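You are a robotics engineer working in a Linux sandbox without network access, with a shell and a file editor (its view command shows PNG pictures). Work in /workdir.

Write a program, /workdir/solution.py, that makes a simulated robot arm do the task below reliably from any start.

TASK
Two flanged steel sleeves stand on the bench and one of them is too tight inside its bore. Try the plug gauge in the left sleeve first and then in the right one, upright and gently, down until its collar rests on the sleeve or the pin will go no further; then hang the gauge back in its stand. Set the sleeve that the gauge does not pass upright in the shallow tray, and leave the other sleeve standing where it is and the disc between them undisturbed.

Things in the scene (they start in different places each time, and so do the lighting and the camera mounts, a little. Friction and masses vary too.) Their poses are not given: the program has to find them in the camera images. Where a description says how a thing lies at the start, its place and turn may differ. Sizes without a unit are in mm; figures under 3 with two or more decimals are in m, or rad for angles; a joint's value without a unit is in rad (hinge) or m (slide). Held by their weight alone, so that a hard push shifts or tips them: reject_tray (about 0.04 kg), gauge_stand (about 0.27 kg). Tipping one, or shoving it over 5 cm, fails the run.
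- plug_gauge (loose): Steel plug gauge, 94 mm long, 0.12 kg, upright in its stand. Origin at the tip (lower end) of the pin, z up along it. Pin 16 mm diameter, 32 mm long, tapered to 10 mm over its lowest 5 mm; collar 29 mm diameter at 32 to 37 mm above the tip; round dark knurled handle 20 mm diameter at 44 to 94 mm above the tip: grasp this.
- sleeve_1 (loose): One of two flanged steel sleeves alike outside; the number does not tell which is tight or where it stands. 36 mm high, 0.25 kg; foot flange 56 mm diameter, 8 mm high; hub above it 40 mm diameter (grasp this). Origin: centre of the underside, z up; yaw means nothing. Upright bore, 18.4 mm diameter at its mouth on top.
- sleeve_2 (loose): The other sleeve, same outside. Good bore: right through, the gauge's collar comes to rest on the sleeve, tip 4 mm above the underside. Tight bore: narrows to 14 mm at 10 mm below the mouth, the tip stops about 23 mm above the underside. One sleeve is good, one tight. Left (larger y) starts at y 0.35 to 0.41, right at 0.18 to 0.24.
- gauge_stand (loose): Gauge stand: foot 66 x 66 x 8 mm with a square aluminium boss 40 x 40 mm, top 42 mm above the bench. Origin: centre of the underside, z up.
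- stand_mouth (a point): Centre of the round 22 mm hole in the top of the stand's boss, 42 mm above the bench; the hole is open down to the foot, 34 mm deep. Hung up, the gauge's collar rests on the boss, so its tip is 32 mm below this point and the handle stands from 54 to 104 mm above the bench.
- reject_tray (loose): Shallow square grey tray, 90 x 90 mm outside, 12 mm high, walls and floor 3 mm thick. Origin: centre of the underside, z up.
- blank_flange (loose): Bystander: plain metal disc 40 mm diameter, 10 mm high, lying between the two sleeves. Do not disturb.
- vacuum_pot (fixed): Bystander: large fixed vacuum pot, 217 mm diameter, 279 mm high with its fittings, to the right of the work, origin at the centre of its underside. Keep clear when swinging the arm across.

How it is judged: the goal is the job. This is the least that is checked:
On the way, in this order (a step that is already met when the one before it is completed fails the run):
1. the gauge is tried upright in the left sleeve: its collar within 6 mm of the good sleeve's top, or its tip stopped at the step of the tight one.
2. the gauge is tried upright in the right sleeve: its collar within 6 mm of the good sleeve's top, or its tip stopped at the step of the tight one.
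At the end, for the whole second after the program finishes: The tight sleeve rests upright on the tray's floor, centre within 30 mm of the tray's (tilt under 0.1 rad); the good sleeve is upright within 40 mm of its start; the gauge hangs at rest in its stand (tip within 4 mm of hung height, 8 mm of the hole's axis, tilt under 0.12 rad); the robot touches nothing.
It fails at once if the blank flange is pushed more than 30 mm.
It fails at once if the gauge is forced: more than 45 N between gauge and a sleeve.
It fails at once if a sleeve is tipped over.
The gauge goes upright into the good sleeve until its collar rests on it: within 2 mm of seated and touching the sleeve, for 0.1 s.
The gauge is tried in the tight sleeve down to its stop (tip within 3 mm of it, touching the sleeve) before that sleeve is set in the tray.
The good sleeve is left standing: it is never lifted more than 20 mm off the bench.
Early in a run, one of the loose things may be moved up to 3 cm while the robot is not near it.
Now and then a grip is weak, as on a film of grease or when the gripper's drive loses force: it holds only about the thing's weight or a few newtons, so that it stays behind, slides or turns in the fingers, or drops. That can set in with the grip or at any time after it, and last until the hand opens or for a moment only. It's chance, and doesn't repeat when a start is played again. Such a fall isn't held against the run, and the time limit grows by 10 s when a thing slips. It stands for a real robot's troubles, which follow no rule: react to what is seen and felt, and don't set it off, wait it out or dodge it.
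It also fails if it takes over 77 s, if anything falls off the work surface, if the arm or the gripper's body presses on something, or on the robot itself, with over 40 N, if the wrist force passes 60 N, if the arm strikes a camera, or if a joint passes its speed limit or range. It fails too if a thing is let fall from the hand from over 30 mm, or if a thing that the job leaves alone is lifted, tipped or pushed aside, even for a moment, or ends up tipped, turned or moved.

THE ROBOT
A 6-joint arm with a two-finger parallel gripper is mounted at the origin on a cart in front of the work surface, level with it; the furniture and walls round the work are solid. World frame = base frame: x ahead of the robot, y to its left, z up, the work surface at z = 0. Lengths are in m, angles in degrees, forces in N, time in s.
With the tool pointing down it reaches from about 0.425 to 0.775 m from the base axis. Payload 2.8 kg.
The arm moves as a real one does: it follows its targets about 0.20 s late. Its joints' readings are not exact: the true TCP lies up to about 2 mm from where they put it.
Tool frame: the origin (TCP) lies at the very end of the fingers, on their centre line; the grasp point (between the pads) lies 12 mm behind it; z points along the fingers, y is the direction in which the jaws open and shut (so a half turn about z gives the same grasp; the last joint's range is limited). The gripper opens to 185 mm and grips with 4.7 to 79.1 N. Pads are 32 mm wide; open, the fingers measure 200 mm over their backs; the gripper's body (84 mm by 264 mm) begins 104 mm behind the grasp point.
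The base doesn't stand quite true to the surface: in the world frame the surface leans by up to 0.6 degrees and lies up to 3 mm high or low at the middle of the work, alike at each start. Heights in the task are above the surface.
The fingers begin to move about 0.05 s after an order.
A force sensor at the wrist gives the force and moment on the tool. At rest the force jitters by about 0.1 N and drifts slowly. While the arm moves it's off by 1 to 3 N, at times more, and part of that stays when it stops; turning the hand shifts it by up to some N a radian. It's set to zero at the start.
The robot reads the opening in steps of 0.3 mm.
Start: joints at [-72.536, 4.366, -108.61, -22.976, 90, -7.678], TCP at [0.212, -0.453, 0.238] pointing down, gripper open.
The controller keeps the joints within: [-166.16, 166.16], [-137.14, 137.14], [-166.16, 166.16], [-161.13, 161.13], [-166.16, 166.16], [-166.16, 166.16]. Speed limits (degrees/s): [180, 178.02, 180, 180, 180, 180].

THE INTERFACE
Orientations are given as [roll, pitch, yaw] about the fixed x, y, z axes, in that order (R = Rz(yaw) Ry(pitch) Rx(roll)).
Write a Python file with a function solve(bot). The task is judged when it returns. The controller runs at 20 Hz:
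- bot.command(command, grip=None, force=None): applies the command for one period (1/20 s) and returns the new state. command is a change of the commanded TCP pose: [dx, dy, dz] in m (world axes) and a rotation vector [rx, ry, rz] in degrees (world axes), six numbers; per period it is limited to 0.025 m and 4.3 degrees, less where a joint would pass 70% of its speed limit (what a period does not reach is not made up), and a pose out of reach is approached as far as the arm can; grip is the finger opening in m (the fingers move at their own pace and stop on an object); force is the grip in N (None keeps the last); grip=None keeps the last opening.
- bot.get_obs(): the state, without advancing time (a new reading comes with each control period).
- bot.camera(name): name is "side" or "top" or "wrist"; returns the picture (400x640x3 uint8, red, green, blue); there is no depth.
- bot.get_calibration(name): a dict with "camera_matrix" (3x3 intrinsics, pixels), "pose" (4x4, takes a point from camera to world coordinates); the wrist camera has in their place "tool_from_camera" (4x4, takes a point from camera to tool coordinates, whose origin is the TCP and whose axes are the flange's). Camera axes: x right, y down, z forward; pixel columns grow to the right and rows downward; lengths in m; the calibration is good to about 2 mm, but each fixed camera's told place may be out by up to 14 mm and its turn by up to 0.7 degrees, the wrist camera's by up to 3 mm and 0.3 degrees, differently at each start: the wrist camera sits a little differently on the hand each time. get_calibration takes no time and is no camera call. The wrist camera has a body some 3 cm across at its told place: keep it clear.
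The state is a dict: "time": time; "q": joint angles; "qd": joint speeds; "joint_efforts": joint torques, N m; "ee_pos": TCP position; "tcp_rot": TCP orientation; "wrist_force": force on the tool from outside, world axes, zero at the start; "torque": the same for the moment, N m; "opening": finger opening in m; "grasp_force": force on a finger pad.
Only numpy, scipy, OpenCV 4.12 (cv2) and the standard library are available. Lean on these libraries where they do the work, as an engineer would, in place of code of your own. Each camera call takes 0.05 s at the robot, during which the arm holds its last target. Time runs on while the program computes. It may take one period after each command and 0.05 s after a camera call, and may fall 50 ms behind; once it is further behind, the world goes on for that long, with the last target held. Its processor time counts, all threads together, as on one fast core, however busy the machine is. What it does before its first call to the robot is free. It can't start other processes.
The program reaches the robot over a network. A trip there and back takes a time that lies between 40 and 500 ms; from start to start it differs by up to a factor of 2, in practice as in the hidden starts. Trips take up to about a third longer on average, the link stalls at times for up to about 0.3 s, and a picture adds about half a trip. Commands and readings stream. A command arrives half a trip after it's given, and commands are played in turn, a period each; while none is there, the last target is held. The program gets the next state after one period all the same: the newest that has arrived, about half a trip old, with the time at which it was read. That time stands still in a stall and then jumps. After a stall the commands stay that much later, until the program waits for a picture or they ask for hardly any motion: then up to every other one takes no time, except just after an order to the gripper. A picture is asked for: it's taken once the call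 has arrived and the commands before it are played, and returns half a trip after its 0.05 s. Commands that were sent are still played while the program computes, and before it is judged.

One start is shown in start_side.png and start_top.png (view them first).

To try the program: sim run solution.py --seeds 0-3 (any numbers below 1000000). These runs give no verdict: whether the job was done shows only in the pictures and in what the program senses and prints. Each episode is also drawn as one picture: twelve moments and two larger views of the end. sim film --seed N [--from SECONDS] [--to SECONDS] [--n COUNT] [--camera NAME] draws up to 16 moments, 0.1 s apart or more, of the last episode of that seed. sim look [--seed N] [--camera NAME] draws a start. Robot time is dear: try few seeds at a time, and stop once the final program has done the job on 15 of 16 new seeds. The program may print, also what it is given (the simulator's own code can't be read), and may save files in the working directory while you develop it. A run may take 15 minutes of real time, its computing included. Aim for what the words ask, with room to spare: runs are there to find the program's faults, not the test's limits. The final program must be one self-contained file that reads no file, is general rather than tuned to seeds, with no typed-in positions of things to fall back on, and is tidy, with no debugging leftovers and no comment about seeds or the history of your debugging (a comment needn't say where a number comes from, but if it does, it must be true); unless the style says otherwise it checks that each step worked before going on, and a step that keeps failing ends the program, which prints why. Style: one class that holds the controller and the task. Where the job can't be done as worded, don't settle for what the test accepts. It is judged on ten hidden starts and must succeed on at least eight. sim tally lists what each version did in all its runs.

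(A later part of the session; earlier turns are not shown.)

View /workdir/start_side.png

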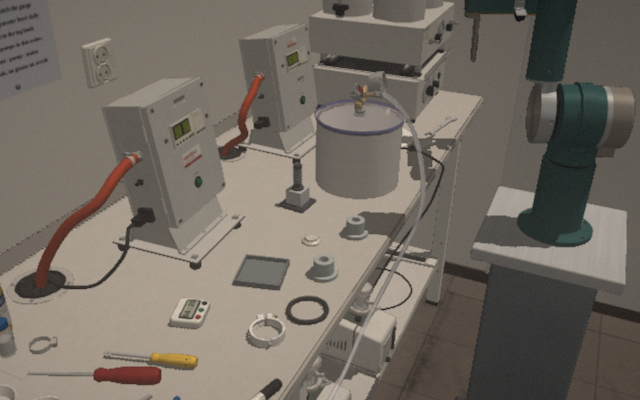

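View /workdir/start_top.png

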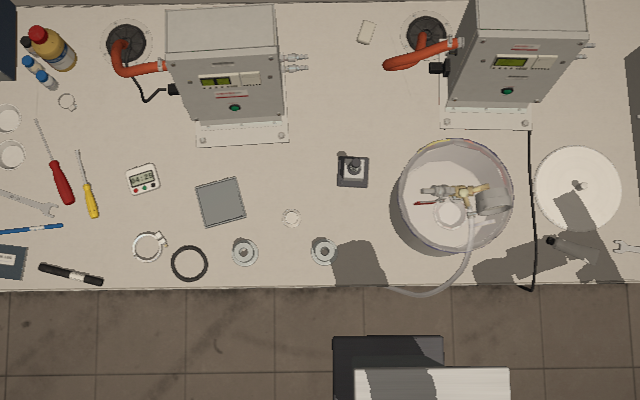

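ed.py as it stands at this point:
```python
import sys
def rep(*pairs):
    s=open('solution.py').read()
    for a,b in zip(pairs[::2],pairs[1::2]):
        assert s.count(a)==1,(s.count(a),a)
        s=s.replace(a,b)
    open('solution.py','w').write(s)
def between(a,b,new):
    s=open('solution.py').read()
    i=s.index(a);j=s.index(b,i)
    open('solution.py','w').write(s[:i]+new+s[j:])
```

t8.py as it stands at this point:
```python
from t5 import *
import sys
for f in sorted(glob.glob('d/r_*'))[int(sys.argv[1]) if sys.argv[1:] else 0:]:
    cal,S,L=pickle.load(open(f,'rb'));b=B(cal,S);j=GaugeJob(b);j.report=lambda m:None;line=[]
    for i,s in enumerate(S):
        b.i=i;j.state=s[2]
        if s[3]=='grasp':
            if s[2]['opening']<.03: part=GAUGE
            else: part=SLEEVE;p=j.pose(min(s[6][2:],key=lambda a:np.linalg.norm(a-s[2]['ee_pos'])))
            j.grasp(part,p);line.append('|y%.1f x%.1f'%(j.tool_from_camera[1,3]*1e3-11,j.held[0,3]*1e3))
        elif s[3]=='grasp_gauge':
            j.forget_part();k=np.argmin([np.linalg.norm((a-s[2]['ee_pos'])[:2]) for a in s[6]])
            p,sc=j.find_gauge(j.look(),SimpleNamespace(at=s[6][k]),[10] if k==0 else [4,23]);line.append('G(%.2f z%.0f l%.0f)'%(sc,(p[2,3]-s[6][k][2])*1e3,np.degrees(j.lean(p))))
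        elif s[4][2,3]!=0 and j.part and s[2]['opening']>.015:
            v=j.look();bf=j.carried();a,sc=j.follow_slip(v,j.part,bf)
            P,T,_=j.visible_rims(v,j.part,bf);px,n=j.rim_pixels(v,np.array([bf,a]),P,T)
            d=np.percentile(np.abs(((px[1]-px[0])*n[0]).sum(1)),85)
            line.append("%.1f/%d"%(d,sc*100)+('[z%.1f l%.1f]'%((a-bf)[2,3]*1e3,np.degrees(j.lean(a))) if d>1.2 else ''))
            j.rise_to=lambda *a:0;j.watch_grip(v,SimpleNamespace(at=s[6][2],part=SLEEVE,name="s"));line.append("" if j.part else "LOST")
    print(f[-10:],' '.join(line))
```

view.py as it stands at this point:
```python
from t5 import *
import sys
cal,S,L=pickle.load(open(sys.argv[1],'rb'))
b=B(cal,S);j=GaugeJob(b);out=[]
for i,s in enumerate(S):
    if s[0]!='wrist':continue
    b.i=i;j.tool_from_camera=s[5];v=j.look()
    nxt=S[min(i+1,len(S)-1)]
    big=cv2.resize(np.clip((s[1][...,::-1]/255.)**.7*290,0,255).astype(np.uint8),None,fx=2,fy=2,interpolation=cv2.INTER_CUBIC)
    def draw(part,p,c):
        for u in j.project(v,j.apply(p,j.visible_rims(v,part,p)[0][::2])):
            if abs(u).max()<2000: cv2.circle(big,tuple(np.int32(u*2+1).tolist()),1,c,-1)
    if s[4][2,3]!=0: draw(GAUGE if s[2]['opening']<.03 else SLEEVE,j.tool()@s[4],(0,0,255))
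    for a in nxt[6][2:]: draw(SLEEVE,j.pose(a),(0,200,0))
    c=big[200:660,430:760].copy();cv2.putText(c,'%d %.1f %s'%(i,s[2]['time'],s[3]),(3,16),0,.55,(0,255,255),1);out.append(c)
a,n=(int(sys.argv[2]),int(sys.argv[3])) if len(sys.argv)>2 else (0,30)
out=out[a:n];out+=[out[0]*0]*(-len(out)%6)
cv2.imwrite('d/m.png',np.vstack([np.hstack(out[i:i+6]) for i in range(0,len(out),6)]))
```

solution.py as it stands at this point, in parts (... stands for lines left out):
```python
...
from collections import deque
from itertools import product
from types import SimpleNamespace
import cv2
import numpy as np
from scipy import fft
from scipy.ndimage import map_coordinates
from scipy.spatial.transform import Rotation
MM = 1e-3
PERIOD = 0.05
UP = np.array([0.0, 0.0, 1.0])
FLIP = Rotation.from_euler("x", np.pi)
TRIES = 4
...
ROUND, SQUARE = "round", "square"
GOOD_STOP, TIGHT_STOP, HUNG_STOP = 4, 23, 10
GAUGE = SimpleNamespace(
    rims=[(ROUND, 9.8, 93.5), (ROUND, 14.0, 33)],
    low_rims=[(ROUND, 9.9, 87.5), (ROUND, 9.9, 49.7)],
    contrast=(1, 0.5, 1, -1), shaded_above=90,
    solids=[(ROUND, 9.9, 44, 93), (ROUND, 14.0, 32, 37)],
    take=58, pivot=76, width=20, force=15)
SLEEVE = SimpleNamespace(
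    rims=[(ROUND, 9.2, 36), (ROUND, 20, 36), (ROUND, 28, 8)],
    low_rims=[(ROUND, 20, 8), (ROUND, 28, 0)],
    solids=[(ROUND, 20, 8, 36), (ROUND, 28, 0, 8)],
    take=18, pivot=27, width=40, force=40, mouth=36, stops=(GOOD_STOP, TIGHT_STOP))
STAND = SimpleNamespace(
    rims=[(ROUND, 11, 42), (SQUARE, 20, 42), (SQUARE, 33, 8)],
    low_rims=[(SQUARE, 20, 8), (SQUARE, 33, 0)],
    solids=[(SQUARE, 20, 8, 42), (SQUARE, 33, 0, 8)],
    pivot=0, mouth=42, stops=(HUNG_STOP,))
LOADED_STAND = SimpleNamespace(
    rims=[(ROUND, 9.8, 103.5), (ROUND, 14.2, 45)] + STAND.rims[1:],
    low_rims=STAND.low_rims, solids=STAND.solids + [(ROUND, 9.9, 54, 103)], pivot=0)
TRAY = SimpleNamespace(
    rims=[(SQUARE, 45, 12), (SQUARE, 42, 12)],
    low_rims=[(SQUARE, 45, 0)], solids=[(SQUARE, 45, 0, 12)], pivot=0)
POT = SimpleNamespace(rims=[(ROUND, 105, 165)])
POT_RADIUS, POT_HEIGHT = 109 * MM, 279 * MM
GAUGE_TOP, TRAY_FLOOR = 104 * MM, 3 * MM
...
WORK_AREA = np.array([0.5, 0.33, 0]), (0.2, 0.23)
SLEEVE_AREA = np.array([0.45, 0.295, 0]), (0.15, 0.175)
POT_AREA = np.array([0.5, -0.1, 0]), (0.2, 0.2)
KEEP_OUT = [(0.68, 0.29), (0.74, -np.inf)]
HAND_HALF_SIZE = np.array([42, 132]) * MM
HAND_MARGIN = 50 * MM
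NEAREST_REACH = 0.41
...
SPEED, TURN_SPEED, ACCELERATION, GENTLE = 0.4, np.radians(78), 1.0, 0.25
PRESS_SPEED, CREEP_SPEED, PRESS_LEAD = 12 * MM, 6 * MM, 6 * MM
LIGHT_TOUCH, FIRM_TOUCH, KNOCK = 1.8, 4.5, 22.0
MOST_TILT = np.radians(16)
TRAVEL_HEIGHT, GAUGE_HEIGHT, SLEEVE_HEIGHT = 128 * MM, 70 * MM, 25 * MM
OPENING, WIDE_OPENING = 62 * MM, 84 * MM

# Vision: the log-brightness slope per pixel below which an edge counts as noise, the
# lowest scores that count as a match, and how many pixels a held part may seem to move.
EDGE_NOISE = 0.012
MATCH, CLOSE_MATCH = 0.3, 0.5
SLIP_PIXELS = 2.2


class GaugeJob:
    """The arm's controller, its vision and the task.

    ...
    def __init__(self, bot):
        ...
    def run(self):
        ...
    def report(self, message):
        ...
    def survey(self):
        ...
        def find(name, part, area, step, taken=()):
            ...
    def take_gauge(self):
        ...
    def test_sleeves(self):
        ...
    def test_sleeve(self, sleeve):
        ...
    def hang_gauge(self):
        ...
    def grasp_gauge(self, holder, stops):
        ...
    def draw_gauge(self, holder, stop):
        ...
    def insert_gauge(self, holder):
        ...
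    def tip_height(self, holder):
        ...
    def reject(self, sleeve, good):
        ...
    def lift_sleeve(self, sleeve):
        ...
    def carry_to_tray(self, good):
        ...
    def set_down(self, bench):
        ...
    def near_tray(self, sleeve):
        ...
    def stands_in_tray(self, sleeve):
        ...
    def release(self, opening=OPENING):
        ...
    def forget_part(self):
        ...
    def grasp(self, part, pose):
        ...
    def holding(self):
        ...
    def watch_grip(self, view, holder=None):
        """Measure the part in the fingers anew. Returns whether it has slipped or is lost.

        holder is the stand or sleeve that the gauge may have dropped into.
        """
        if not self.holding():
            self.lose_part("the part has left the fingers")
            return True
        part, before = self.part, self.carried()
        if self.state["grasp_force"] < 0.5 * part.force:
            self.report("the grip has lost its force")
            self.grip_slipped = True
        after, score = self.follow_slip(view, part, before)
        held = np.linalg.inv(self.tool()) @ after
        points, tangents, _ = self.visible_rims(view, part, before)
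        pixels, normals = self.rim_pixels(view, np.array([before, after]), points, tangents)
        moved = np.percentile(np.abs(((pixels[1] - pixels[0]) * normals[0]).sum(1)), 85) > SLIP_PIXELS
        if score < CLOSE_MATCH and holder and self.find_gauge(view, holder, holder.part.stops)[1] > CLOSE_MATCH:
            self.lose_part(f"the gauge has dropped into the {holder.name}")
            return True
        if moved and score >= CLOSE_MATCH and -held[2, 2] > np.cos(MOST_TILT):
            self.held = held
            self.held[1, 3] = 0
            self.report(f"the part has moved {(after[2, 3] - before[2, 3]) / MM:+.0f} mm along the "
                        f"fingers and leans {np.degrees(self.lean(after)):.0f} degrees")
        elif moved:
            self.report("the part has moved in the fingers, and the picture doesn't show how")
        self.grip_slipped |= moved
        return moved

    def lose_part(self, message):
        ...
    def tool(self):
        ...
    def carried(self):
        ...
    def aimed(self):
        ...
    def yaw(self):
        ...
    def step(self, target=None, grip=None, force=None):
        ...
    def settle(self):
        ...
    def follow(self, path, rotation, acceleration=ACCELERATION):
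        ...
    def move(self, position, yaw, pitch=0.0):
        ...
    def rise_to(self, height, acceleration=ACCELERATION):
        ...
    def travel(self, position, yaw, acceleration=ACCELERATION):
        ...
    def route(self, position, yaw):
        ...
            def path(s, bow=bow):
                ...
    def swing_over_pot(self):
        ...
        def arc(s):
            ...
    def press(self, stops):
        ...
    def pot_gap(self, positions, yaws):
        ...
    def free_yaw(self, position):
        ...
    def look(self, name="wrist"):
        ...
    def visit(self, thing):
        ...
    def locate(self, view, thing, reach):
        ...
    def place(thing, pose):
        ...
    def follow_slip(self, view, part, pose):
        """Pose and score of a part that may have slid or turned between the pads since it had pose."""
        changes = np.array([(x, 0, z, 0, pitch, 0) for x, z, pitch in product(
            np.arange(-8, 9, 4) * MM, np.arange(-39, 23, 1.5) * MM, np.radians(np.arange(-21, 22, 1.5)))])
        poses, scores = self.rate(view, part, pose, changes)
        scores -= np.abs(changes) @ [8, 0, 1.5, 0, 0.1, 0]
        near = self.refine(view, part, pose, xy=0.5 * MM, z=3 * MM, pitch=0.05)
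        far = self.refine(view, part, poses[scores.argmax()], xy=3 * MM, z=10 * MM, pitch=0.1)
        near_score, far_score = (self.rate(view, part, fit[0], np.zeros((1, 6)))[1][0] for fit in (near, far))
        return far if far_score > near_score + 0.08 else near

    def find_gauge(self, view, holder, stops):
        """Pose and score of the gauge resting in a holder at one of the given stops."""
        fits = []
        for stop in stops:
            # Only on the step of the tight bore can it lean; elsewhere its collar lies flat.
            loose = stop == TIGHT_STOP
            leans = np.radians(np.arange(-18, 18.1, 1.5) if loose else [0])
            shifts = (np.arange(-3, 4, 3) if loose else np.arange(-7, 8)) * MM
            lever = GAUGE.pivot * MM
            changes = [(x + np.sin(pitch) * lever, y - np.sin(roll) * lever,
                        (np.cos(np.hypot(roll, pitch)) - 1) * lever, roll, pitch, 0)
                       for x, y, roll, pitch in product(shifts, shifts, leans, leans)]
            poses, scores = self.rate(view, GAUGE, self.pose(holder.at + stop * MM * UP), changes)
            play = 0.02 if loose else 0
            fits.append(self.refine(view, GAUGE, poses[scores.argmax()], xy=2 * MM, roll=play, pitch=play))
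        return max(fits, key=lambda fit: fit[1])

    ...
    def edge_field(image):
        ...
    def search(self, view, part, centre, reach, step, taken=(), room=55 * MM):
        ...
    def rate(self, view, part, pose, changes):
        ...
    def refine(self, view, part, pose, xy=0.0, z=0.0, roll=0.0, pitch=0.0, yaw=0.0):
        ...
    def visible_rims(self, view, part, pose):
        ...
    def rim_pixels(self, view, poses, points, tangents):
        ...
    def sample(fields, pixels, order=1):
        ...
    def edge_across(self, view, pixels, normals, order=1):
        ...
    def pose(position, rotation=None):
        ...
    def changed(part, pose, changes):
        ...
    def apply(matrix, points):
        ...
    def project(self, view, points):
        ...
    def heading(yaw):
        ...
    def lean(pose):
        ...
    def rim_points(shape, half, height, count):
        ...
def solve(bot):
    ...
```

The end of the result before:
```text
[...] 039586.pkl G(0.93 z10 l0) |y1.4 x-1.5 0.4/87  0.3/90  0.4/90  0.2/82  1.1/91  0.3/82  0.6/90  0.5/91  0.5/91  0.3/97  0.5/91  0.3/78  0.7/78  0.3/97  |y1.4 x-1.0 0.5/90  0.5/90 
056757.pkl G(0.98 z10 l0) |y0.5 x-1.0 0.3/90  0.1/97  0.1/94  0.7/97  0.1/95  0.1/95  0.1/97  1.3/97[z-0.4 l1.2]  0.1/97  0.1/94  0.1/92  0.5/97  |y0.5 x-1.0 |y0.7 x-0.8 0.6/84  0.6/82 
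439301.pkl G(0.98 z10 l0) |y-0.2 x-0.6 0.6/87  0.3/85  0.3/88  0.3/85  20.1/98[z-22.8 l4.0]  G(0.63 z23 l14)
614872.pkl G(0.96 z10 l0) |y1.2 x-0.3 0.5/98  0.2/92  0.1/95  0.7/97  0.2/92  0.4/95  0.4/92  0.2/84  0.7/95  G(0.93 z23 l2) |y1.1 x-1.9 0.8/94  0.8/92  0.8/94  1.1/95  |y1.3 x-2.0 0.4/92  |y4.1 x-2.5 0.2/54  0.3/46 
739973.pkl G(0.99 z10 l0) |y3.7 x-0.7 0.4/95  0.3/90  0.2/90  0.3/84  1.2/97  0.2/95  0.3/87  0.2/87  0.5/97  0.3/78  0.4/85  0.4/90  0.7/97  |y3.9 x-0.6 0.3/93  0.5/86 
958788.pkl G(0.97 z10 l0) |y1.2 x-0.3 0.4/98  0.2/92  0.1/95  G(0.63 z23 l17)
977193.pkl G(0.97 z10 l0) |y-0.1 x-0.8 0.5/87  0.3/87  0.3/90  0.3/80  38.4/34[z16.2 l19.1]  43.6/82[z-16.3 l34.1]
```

```bash
cd /workdir; python3 - <<'E'
from ed import *
between('''        changes = np.array([(x, 0, z, 0, pitch, 0)''','    def find_gauge','''        near = self.refine(view, part, pose, xy=0.5 * MM, z=3 * MM, pitch=0.05)
        if near[1] >= SURE_MATCH:
            return near
        changes = np.array([(x, 0, z, 0, pitch, 0) for x, z, pitch in product(
            np.arange(-18, 19, 3) * MM, np.arange(-39, 23, 1.5) * MM, np.radians(np.arange(-21, 22, 1.5)))])
        poses, scores = self.rate(view, part, pose, changes)
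        scores -= np.abs(changes) @ [5, 0, 1.5, 0, 0.1, 0]
        far = self.refine(view, part, poses[scores.argmax()], xy=3 * MM, z=10 * MM, pitch=0.1)
        return far if far[1] > near[1] + 0.15 else near

''')
rep('MATCH, CLOSE_MATCH = 0.3, 0.5','MATCH, CLOSE_MATCH, SURE_MATCH = 0.3, 0.5, 0.7',
'holder.part.stops)[1] > CLOSE_MATCH:','holder.part.stops)[1] > max(score, MATCH):',
'if score < CLOSE_MATCH and holder and self.find_gauge','if holder and score < SURE_MATCH and self.find_gauge')
E
python3 t8.py | cut -c1-230| tail -9; python3 t5.py | grep -v '^   '| tail -15;(cat solution.py devtail.py inj.py; echo "FAULT=['hover','carry']") > devA.py;sim run devA.py --seeds 11-12
```

```text
005708.pkl G(1.00 z10 l0) |y3.7 x-0.7 0.4/94  0.3/90  0.2/90  0.3/85  0.2/88  1.0/97  0.2/84  0.2/84  0.9/92  0.3/90  0.2/90  1.0/91  0.2/90  0.2/90  1.1/97 
038144.pkl G(0.98 z10 l0) |y1.4 x-0.9 0.2/97  0.2/90  0.3/85  0.5/95  0.2/85  0.3/80  0.2/85  0.3/77  1.6/81[z0.5 l1.4]  0.1/91  0.3/85  0.3/91  0.5/95  |y1.5 x-1.6 0.6/94  0.7/86 
039586.pkl G(0.93 z10 l0) |y1.4 x-1.5 0.4/87  0.3/90  0.4/90  0.2/82  1.1/91  0.3/82  0.6/90  0.5/91  0.5/91  0.3/97  0.5/91  0.3/78  0.7/78  0.3/97  |y1.4 x-1.0 0.5/90  0.5/90 
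056757.pkl G(0.98 z10 l0) |y0.5 x-1.0 0.3/90  0.1/97  0.1/94  0.7/97  0.1/95  0.1/95  0.1/97  1.3/97[z-0.4 l1.2]  0.1/97  0.1/94  0.1/92  0.5/97  |y0.5 x-1.0 |y0.7 x-0.8 0.6/84  0.6/82 
439301.pkl G(0.98 z10 l0) |y-0.2 x-0.6 0.6/87  0.3/85  0.3/88  0.3/85  20.1/98[z-22.8 l4.0]  G(0.63 z23 l14)
614872.pkl G(0.96 z10 l0) |y1.2 x-0.3 0.5/98  0.2/92  0.1/95  0.7/97  0.2/92  0.4/95  0.4/92  0.2/84  0.7/95  G(0.93 z23 l2) |y1.1 x-1.9 0.8/94  0.8/92  0.8/94  1.1/95  |y1.3 x-2.0 0.4/92  |y4.1 x-2.5 0.2/54  0.3/46 
739973.pkl G(0.99 z10 l0) |y3.7 x-0.7 0.4/95  0.3/90  0.2/90  0.3/84  1.2/97  0.2/95  0.3/87  0.2/87  0.5/97  0.3/78  0.4/85  0.4/90  0.7/97  |y3.9 x-0.6 0.3/93  0.5/86 
958788.pkl G(0.97 z10 l0) |y1.2 x-0.3 0.4/98  0.2/92  0.1/95  G(0.63 z23 l17)
977193.pkl G(0.97 z10 l0) |y-0.1 x-0.8 0.5/87  0.3/87  0.3/90  0.3/80  44.4/62[z-28.8 l4.1]  8.7/87[z8.8 l30.2] 
5 False t 0.009 tip [479.6 400.1  43.1] held [-1.2  0.  57.4] free [-0.3 -0.1 58.6] -0.9 0.84
 16.2 s  the part has moved +7 mm along the fingers and leans 1 degrees
6 True t 0.158 tip [480.5 400.5  21.7] held [-0.1  0.  50.7] free [-0.1 -0.2 50.8] -1.3 0.9
 18.6 s  the part has moved +1 mm along the fingers and leans 5 degrees
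7 True t 0.009 tip [341.5 242.2  69.6] held [ 4.8  0.  49.6] free [ 4.8  0.1 50.3] -5.4 0.99
8 False t 0.009 tip [370.7 223.7  50.9] held [ 4.8  0.  49.6] free [ 4.9  0.2 49.8] -5.3 0.99
 22.1 s  the part has moved +2 mm along the fingers and leans 6 degrees
9 True t 0.009 tip [373.5 224.5  38.2] held [ 5.1  0.  47.3] free [ 5.   0.  48.1] -6.0 0.99
10 False t 0.009 tip [507.3 479.4  72.3] held [ 5.1  0.  47.3] free [ 4.4 -0.  49.7] -6.0 0.8
 31.1 s  the part has moved -2 mm along the fingers and leans 4 degrees
11 True t 0.009 tip [525.  480.7  12.2] held [ 2.3  0.  49.3] free [ 2.1 -0.  50.6] -4.1 1.0
[-0.3  0.  16.9] 0.011865730425806525
15 False t 0.014 held [-0.3  0.  16.9] free [ 0.7 -0.1 15.5] -0.8 0.87
16 False t 0.013 held [-0.3  0.  16.9] free [ 0.5 -0.2 16.2] -0.8 0.85
17 False t 0.014 held [-0.3  0.  16.9] free [ 0.7 -0.2 16. ] -1.0 0.73
seed 11: ran (90.18 s, 1.03 s of it while the program computed)
  peaks (forces smoothed over 0.04 s; joint_speed as a share of its limit): {'wrist_N': 12.77, 'joint_speed': 0.48}
  printed:
     16.2 s  INJECT hover
     17.5 s  the part has moved -23 mm along the fingers and leans 4 degrees
     17.5 s  left sleeve: the gauge stops with its tip at 16.4 mm
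     23.7 s  left sleeve: with a fresh grip, the tip stops at 17.0 mm
     25.4 s  the part has moved +5 mm along the fingers and leans 4 degrees
     31.1 s  left sleeve: the gauge stops with its tip at 19.7 mm
     35.6 s  the part has moved -4 mm along the fingers and leans 1 degrees
     40.6 s  left sleeve: the gauge stops with its tip at 21.9 mm
     52.3 s  right sleeve: the gauge stops with its tip at 5.6 mm
     61.6 s  stand: the gauge stops with its tip at 10.8 mm
     71.3 s  INJECT carry
     72.8 s  the part has left the fingers
     88.7 s  done: the left sleeve is tight and stands in the tray
    d/r_1799219387117.pkl
seed 12: ran (77.53 s, 1.38 s of it while the program computed)
  peaks (forces smoothed over 0.04 s; joint_speed as a share of its limit): {'wrist_N': 14.43, 'joint_speed': 0.47}
  printed:
     14.1 s  INJECT hover
     15.0 s  the part has left the fingers
     19.5 s  left sleeve: with a fresh grip, the tip stops at 3.9 mm
     28.3 s  right sleeve: the gauge stops with its tip at 22.8 mm
     38.5 s  stand: the gauge stops with its tip at 12.0 mm
     48.0 s  the part has left the fingers
     55.6 s  INJECT carry
     57.2 s  the part has left the fingers
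     76.1 s  done: the right sleeve is tight and stands in the tray
    d/r_1799219345073.pkl
seed 11 drawn, picture: /workdir/pics/film_25_11.png
seed 12 drawn, picture: /workdir/pics/film_25_12.png
2 run
```

```bash
cd /workdir; python3 view.py d/r_1799219387117.pkl 8 26; cp d/m.png d/m1.png; python3 view.py d/r_1799219345073.pkl 19 37; python3 -c "
import pickle,numpy as np
np.set_printoptions(precision=1,suppress=True,linewidth=200)
cal,S,L=pickle.load(open('d/r_1799219387117.pkl','rb'))
for p,o in L[::3]:
  if 18<o['time']<25.5: print(round(o['time'],2),o['ee_pos']*1e3,o['tcp_rot'],o['wrist_force'],round(o['opening']*1e3,1))"
```

View /workdir/d/m1.png

View /workdir/d/m.png

```text
18.11 [397.3 323.5  95.8] [179.9  -0.3  -0. ] [1.2 0.3 0.1] 81.1
18.26 [397.2 323.5  96.1] [179.9  -0.3   0. ] [ 1.6  0.4 -0.1] 83.9
18.54 [397.  323.6  96.2] [180.   -0.3  -0. ] [1.5 0.5 0.4] 83.9
18.8 [396.9 323.7  96.2] [180.   -0.2   0. ] [1.6 0.6 0.2] 83.9
18.95 [393.9 321.9  93.1] [179.8   1.1   0.1] [0.1 0.3 0.1] 83.9
19.1 [397.5 322.3  89.8] [179.9   4.7   0.1] [1.1 0.9 0.2] 83.9
19.24 [403.  322.5  84. ] [179.9   9.4   0.1] [1.7 0.7 0.3] 83.9
19.4 [406.9 322.2  80.3] [180.   12.6  -0. ] [ 2.5  0.7 -0.5] 83.9
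19.54 [407.  322.3  79.1] [180.   13.5  -0. ] [ 2.   0.5 -0.3] 83.9
19.7 [407.3 322.8  78.6] [180.   13.8   0. ] [ 2.3  0.5 -0.4] 83.9
19.84 [407.6 322.9  78.3] [180.   13.8   0. ] [ 2.1  0.4 -0.3] 83.9
20.0 [407.8 323.   78.2] [180.   13.8   0. ] [ 2.1  0.4 -0.3] 83.3
20.15 [408.  323.   78.2] [180.   13.8   0. ] [ 2.2  0.3 -0.3] 60.5
20.3 [408.  323.   78.1] [180.   13.8   0. ] [ 2.2  0.4 -0.3] 32.8
20.45 [408.  323.1  78.2] [180.   13.8   0. ] [ 2.2  0.4 -0.4] 19.7
20.75 [408.  323.1  78.1] [180.   13.8   0. ] [ 2.2  0.6 -0.3] 19.7
20.9 [408.1 323.1  78.2] [-180.    13.8    0. ] [ 1.  -0.1 -1.5] 19.7
21.06 [409.7 323.   78.1] [-179.8   11.6   -0.1] [2.4 0.8 0.6] 19.7
21.21 [404.9 323.   78.6] [-179.9    6.9   -0.1] [2.8 1.6 1.8] 19.7
21.35 [399.  322.6  78.6] [-180.     2.7   -0.1] [2.  0.7 3. ] 19.7
21.51 [395.6 322.4  78.6] [-180.     0.8   -0.1] [ 1.2  1.  -0.4] 19.7
21.65 [395.1 322.3  79.5] [180.    0.2  -0.1] [ 1.3  0.9 -1.1] 19.7
21.81 [394.5 322.6  80.4] [180.   -0.1  -0.1] [ 1.2  0.6 -0.9] 19.7
21.96 [394.1 322.9  80.7] [180.   -0.2  -0. ] [ 1.3  0.7 -1.1] 19.7
22.11 [393.9 323.   80.8] [180.   -0.2   0. ] [ 1.3  0.6 -1. ] 19.7
22.26 [393.9 323.1  80.8] [-180.    -0.2    0. ] [ 1.7  0.5 -1.1] 19.7
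22.41 [394.2 323.3  81.1] [-179.9   -0.3    0. ] [ 1.6  0.6 -1.1] 19.7
22.56 [394.5 323.4  81.1] [-179.9   -0.4    0. ] [ 1.6  0.6 -0.9] 19.7
22.71 [394.2 323.2  79.3] [-180.    -0.3   -0. ] [ 1.3 -0.  -0.6] 19.7
22.85 [394.3 323.1  78.1] [-180.    -0.3   -0. ] [ 1.7 -0.4  1.7] 19.7
23.01 [394.1 323.   76.9] [180.   -0.3   0. ] [ 1.3 -0.1  1.8] 19.7
23.16 [394.  322.9  75.8] [180.   -0.2  -0. ] [ 1.5 -0.   1.6] 19.7
23.3 [394.  322.9  74.9] [180.   -0.2   0. ] [1.4 0.1 1.4] 19.7
23.44 [393.9 322.9  74. ] [180.   -0.2  -0. ] [1.4 0.3 1.5] 19.7
23.61 [393.9 322.9  73.4] [180.   -0.2   0. ] [1.3 0.4 1.5] 19.7
23.76 [393.9 322.9  73.4] [180.   -0.2   0. ] [1.3 0.3 1.6] 19.7
23.9 [393.9 322.9  73.4] [180.   -0.2   0. ] [1.3 0.2 1.6] 19.7
24.05 [393.9 322.9  73.3] [180.   -0.2   0. ] [1.7 0.4 1.5] 19.7
24.2 [391.1 321.2  74.6] [179.7   0.2   0. ] [ 1.1  0.6 -2.1] 19.7
24.35 [392.2 321.8  83.8] [179.8   0.    0. ] [ 1.3  0.5 -1.6] 19.7
24.51 [393.5 322.6  95.6] [179.9  -0.2   0. ] [ 1.4  1.  -0.6] 19.7
24.66 [393.8 323.  106.1] [180.   -0.2   0. ] [ 0.4  0.5 -1.2] 19.7
24.81 [394.  323.1 115.6] [-180.    -0.2    0. ] [ 1.2  0.3 -0.7] 19.7
24.96 [394.  323.2 122.7] [-180.    -0.2    0. ] [ 1.2  0.3 -1. ] 19.7
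25.09 [394.  323.1 126. ] [-180.    -0.2   -0. ] [ 1.6  0.4 -1. ] 19.7
25.26 [393.7 322.9 126.7] [180.   -0.2   0. ] [ 1.4  0.5 -1.2] 19.7
```

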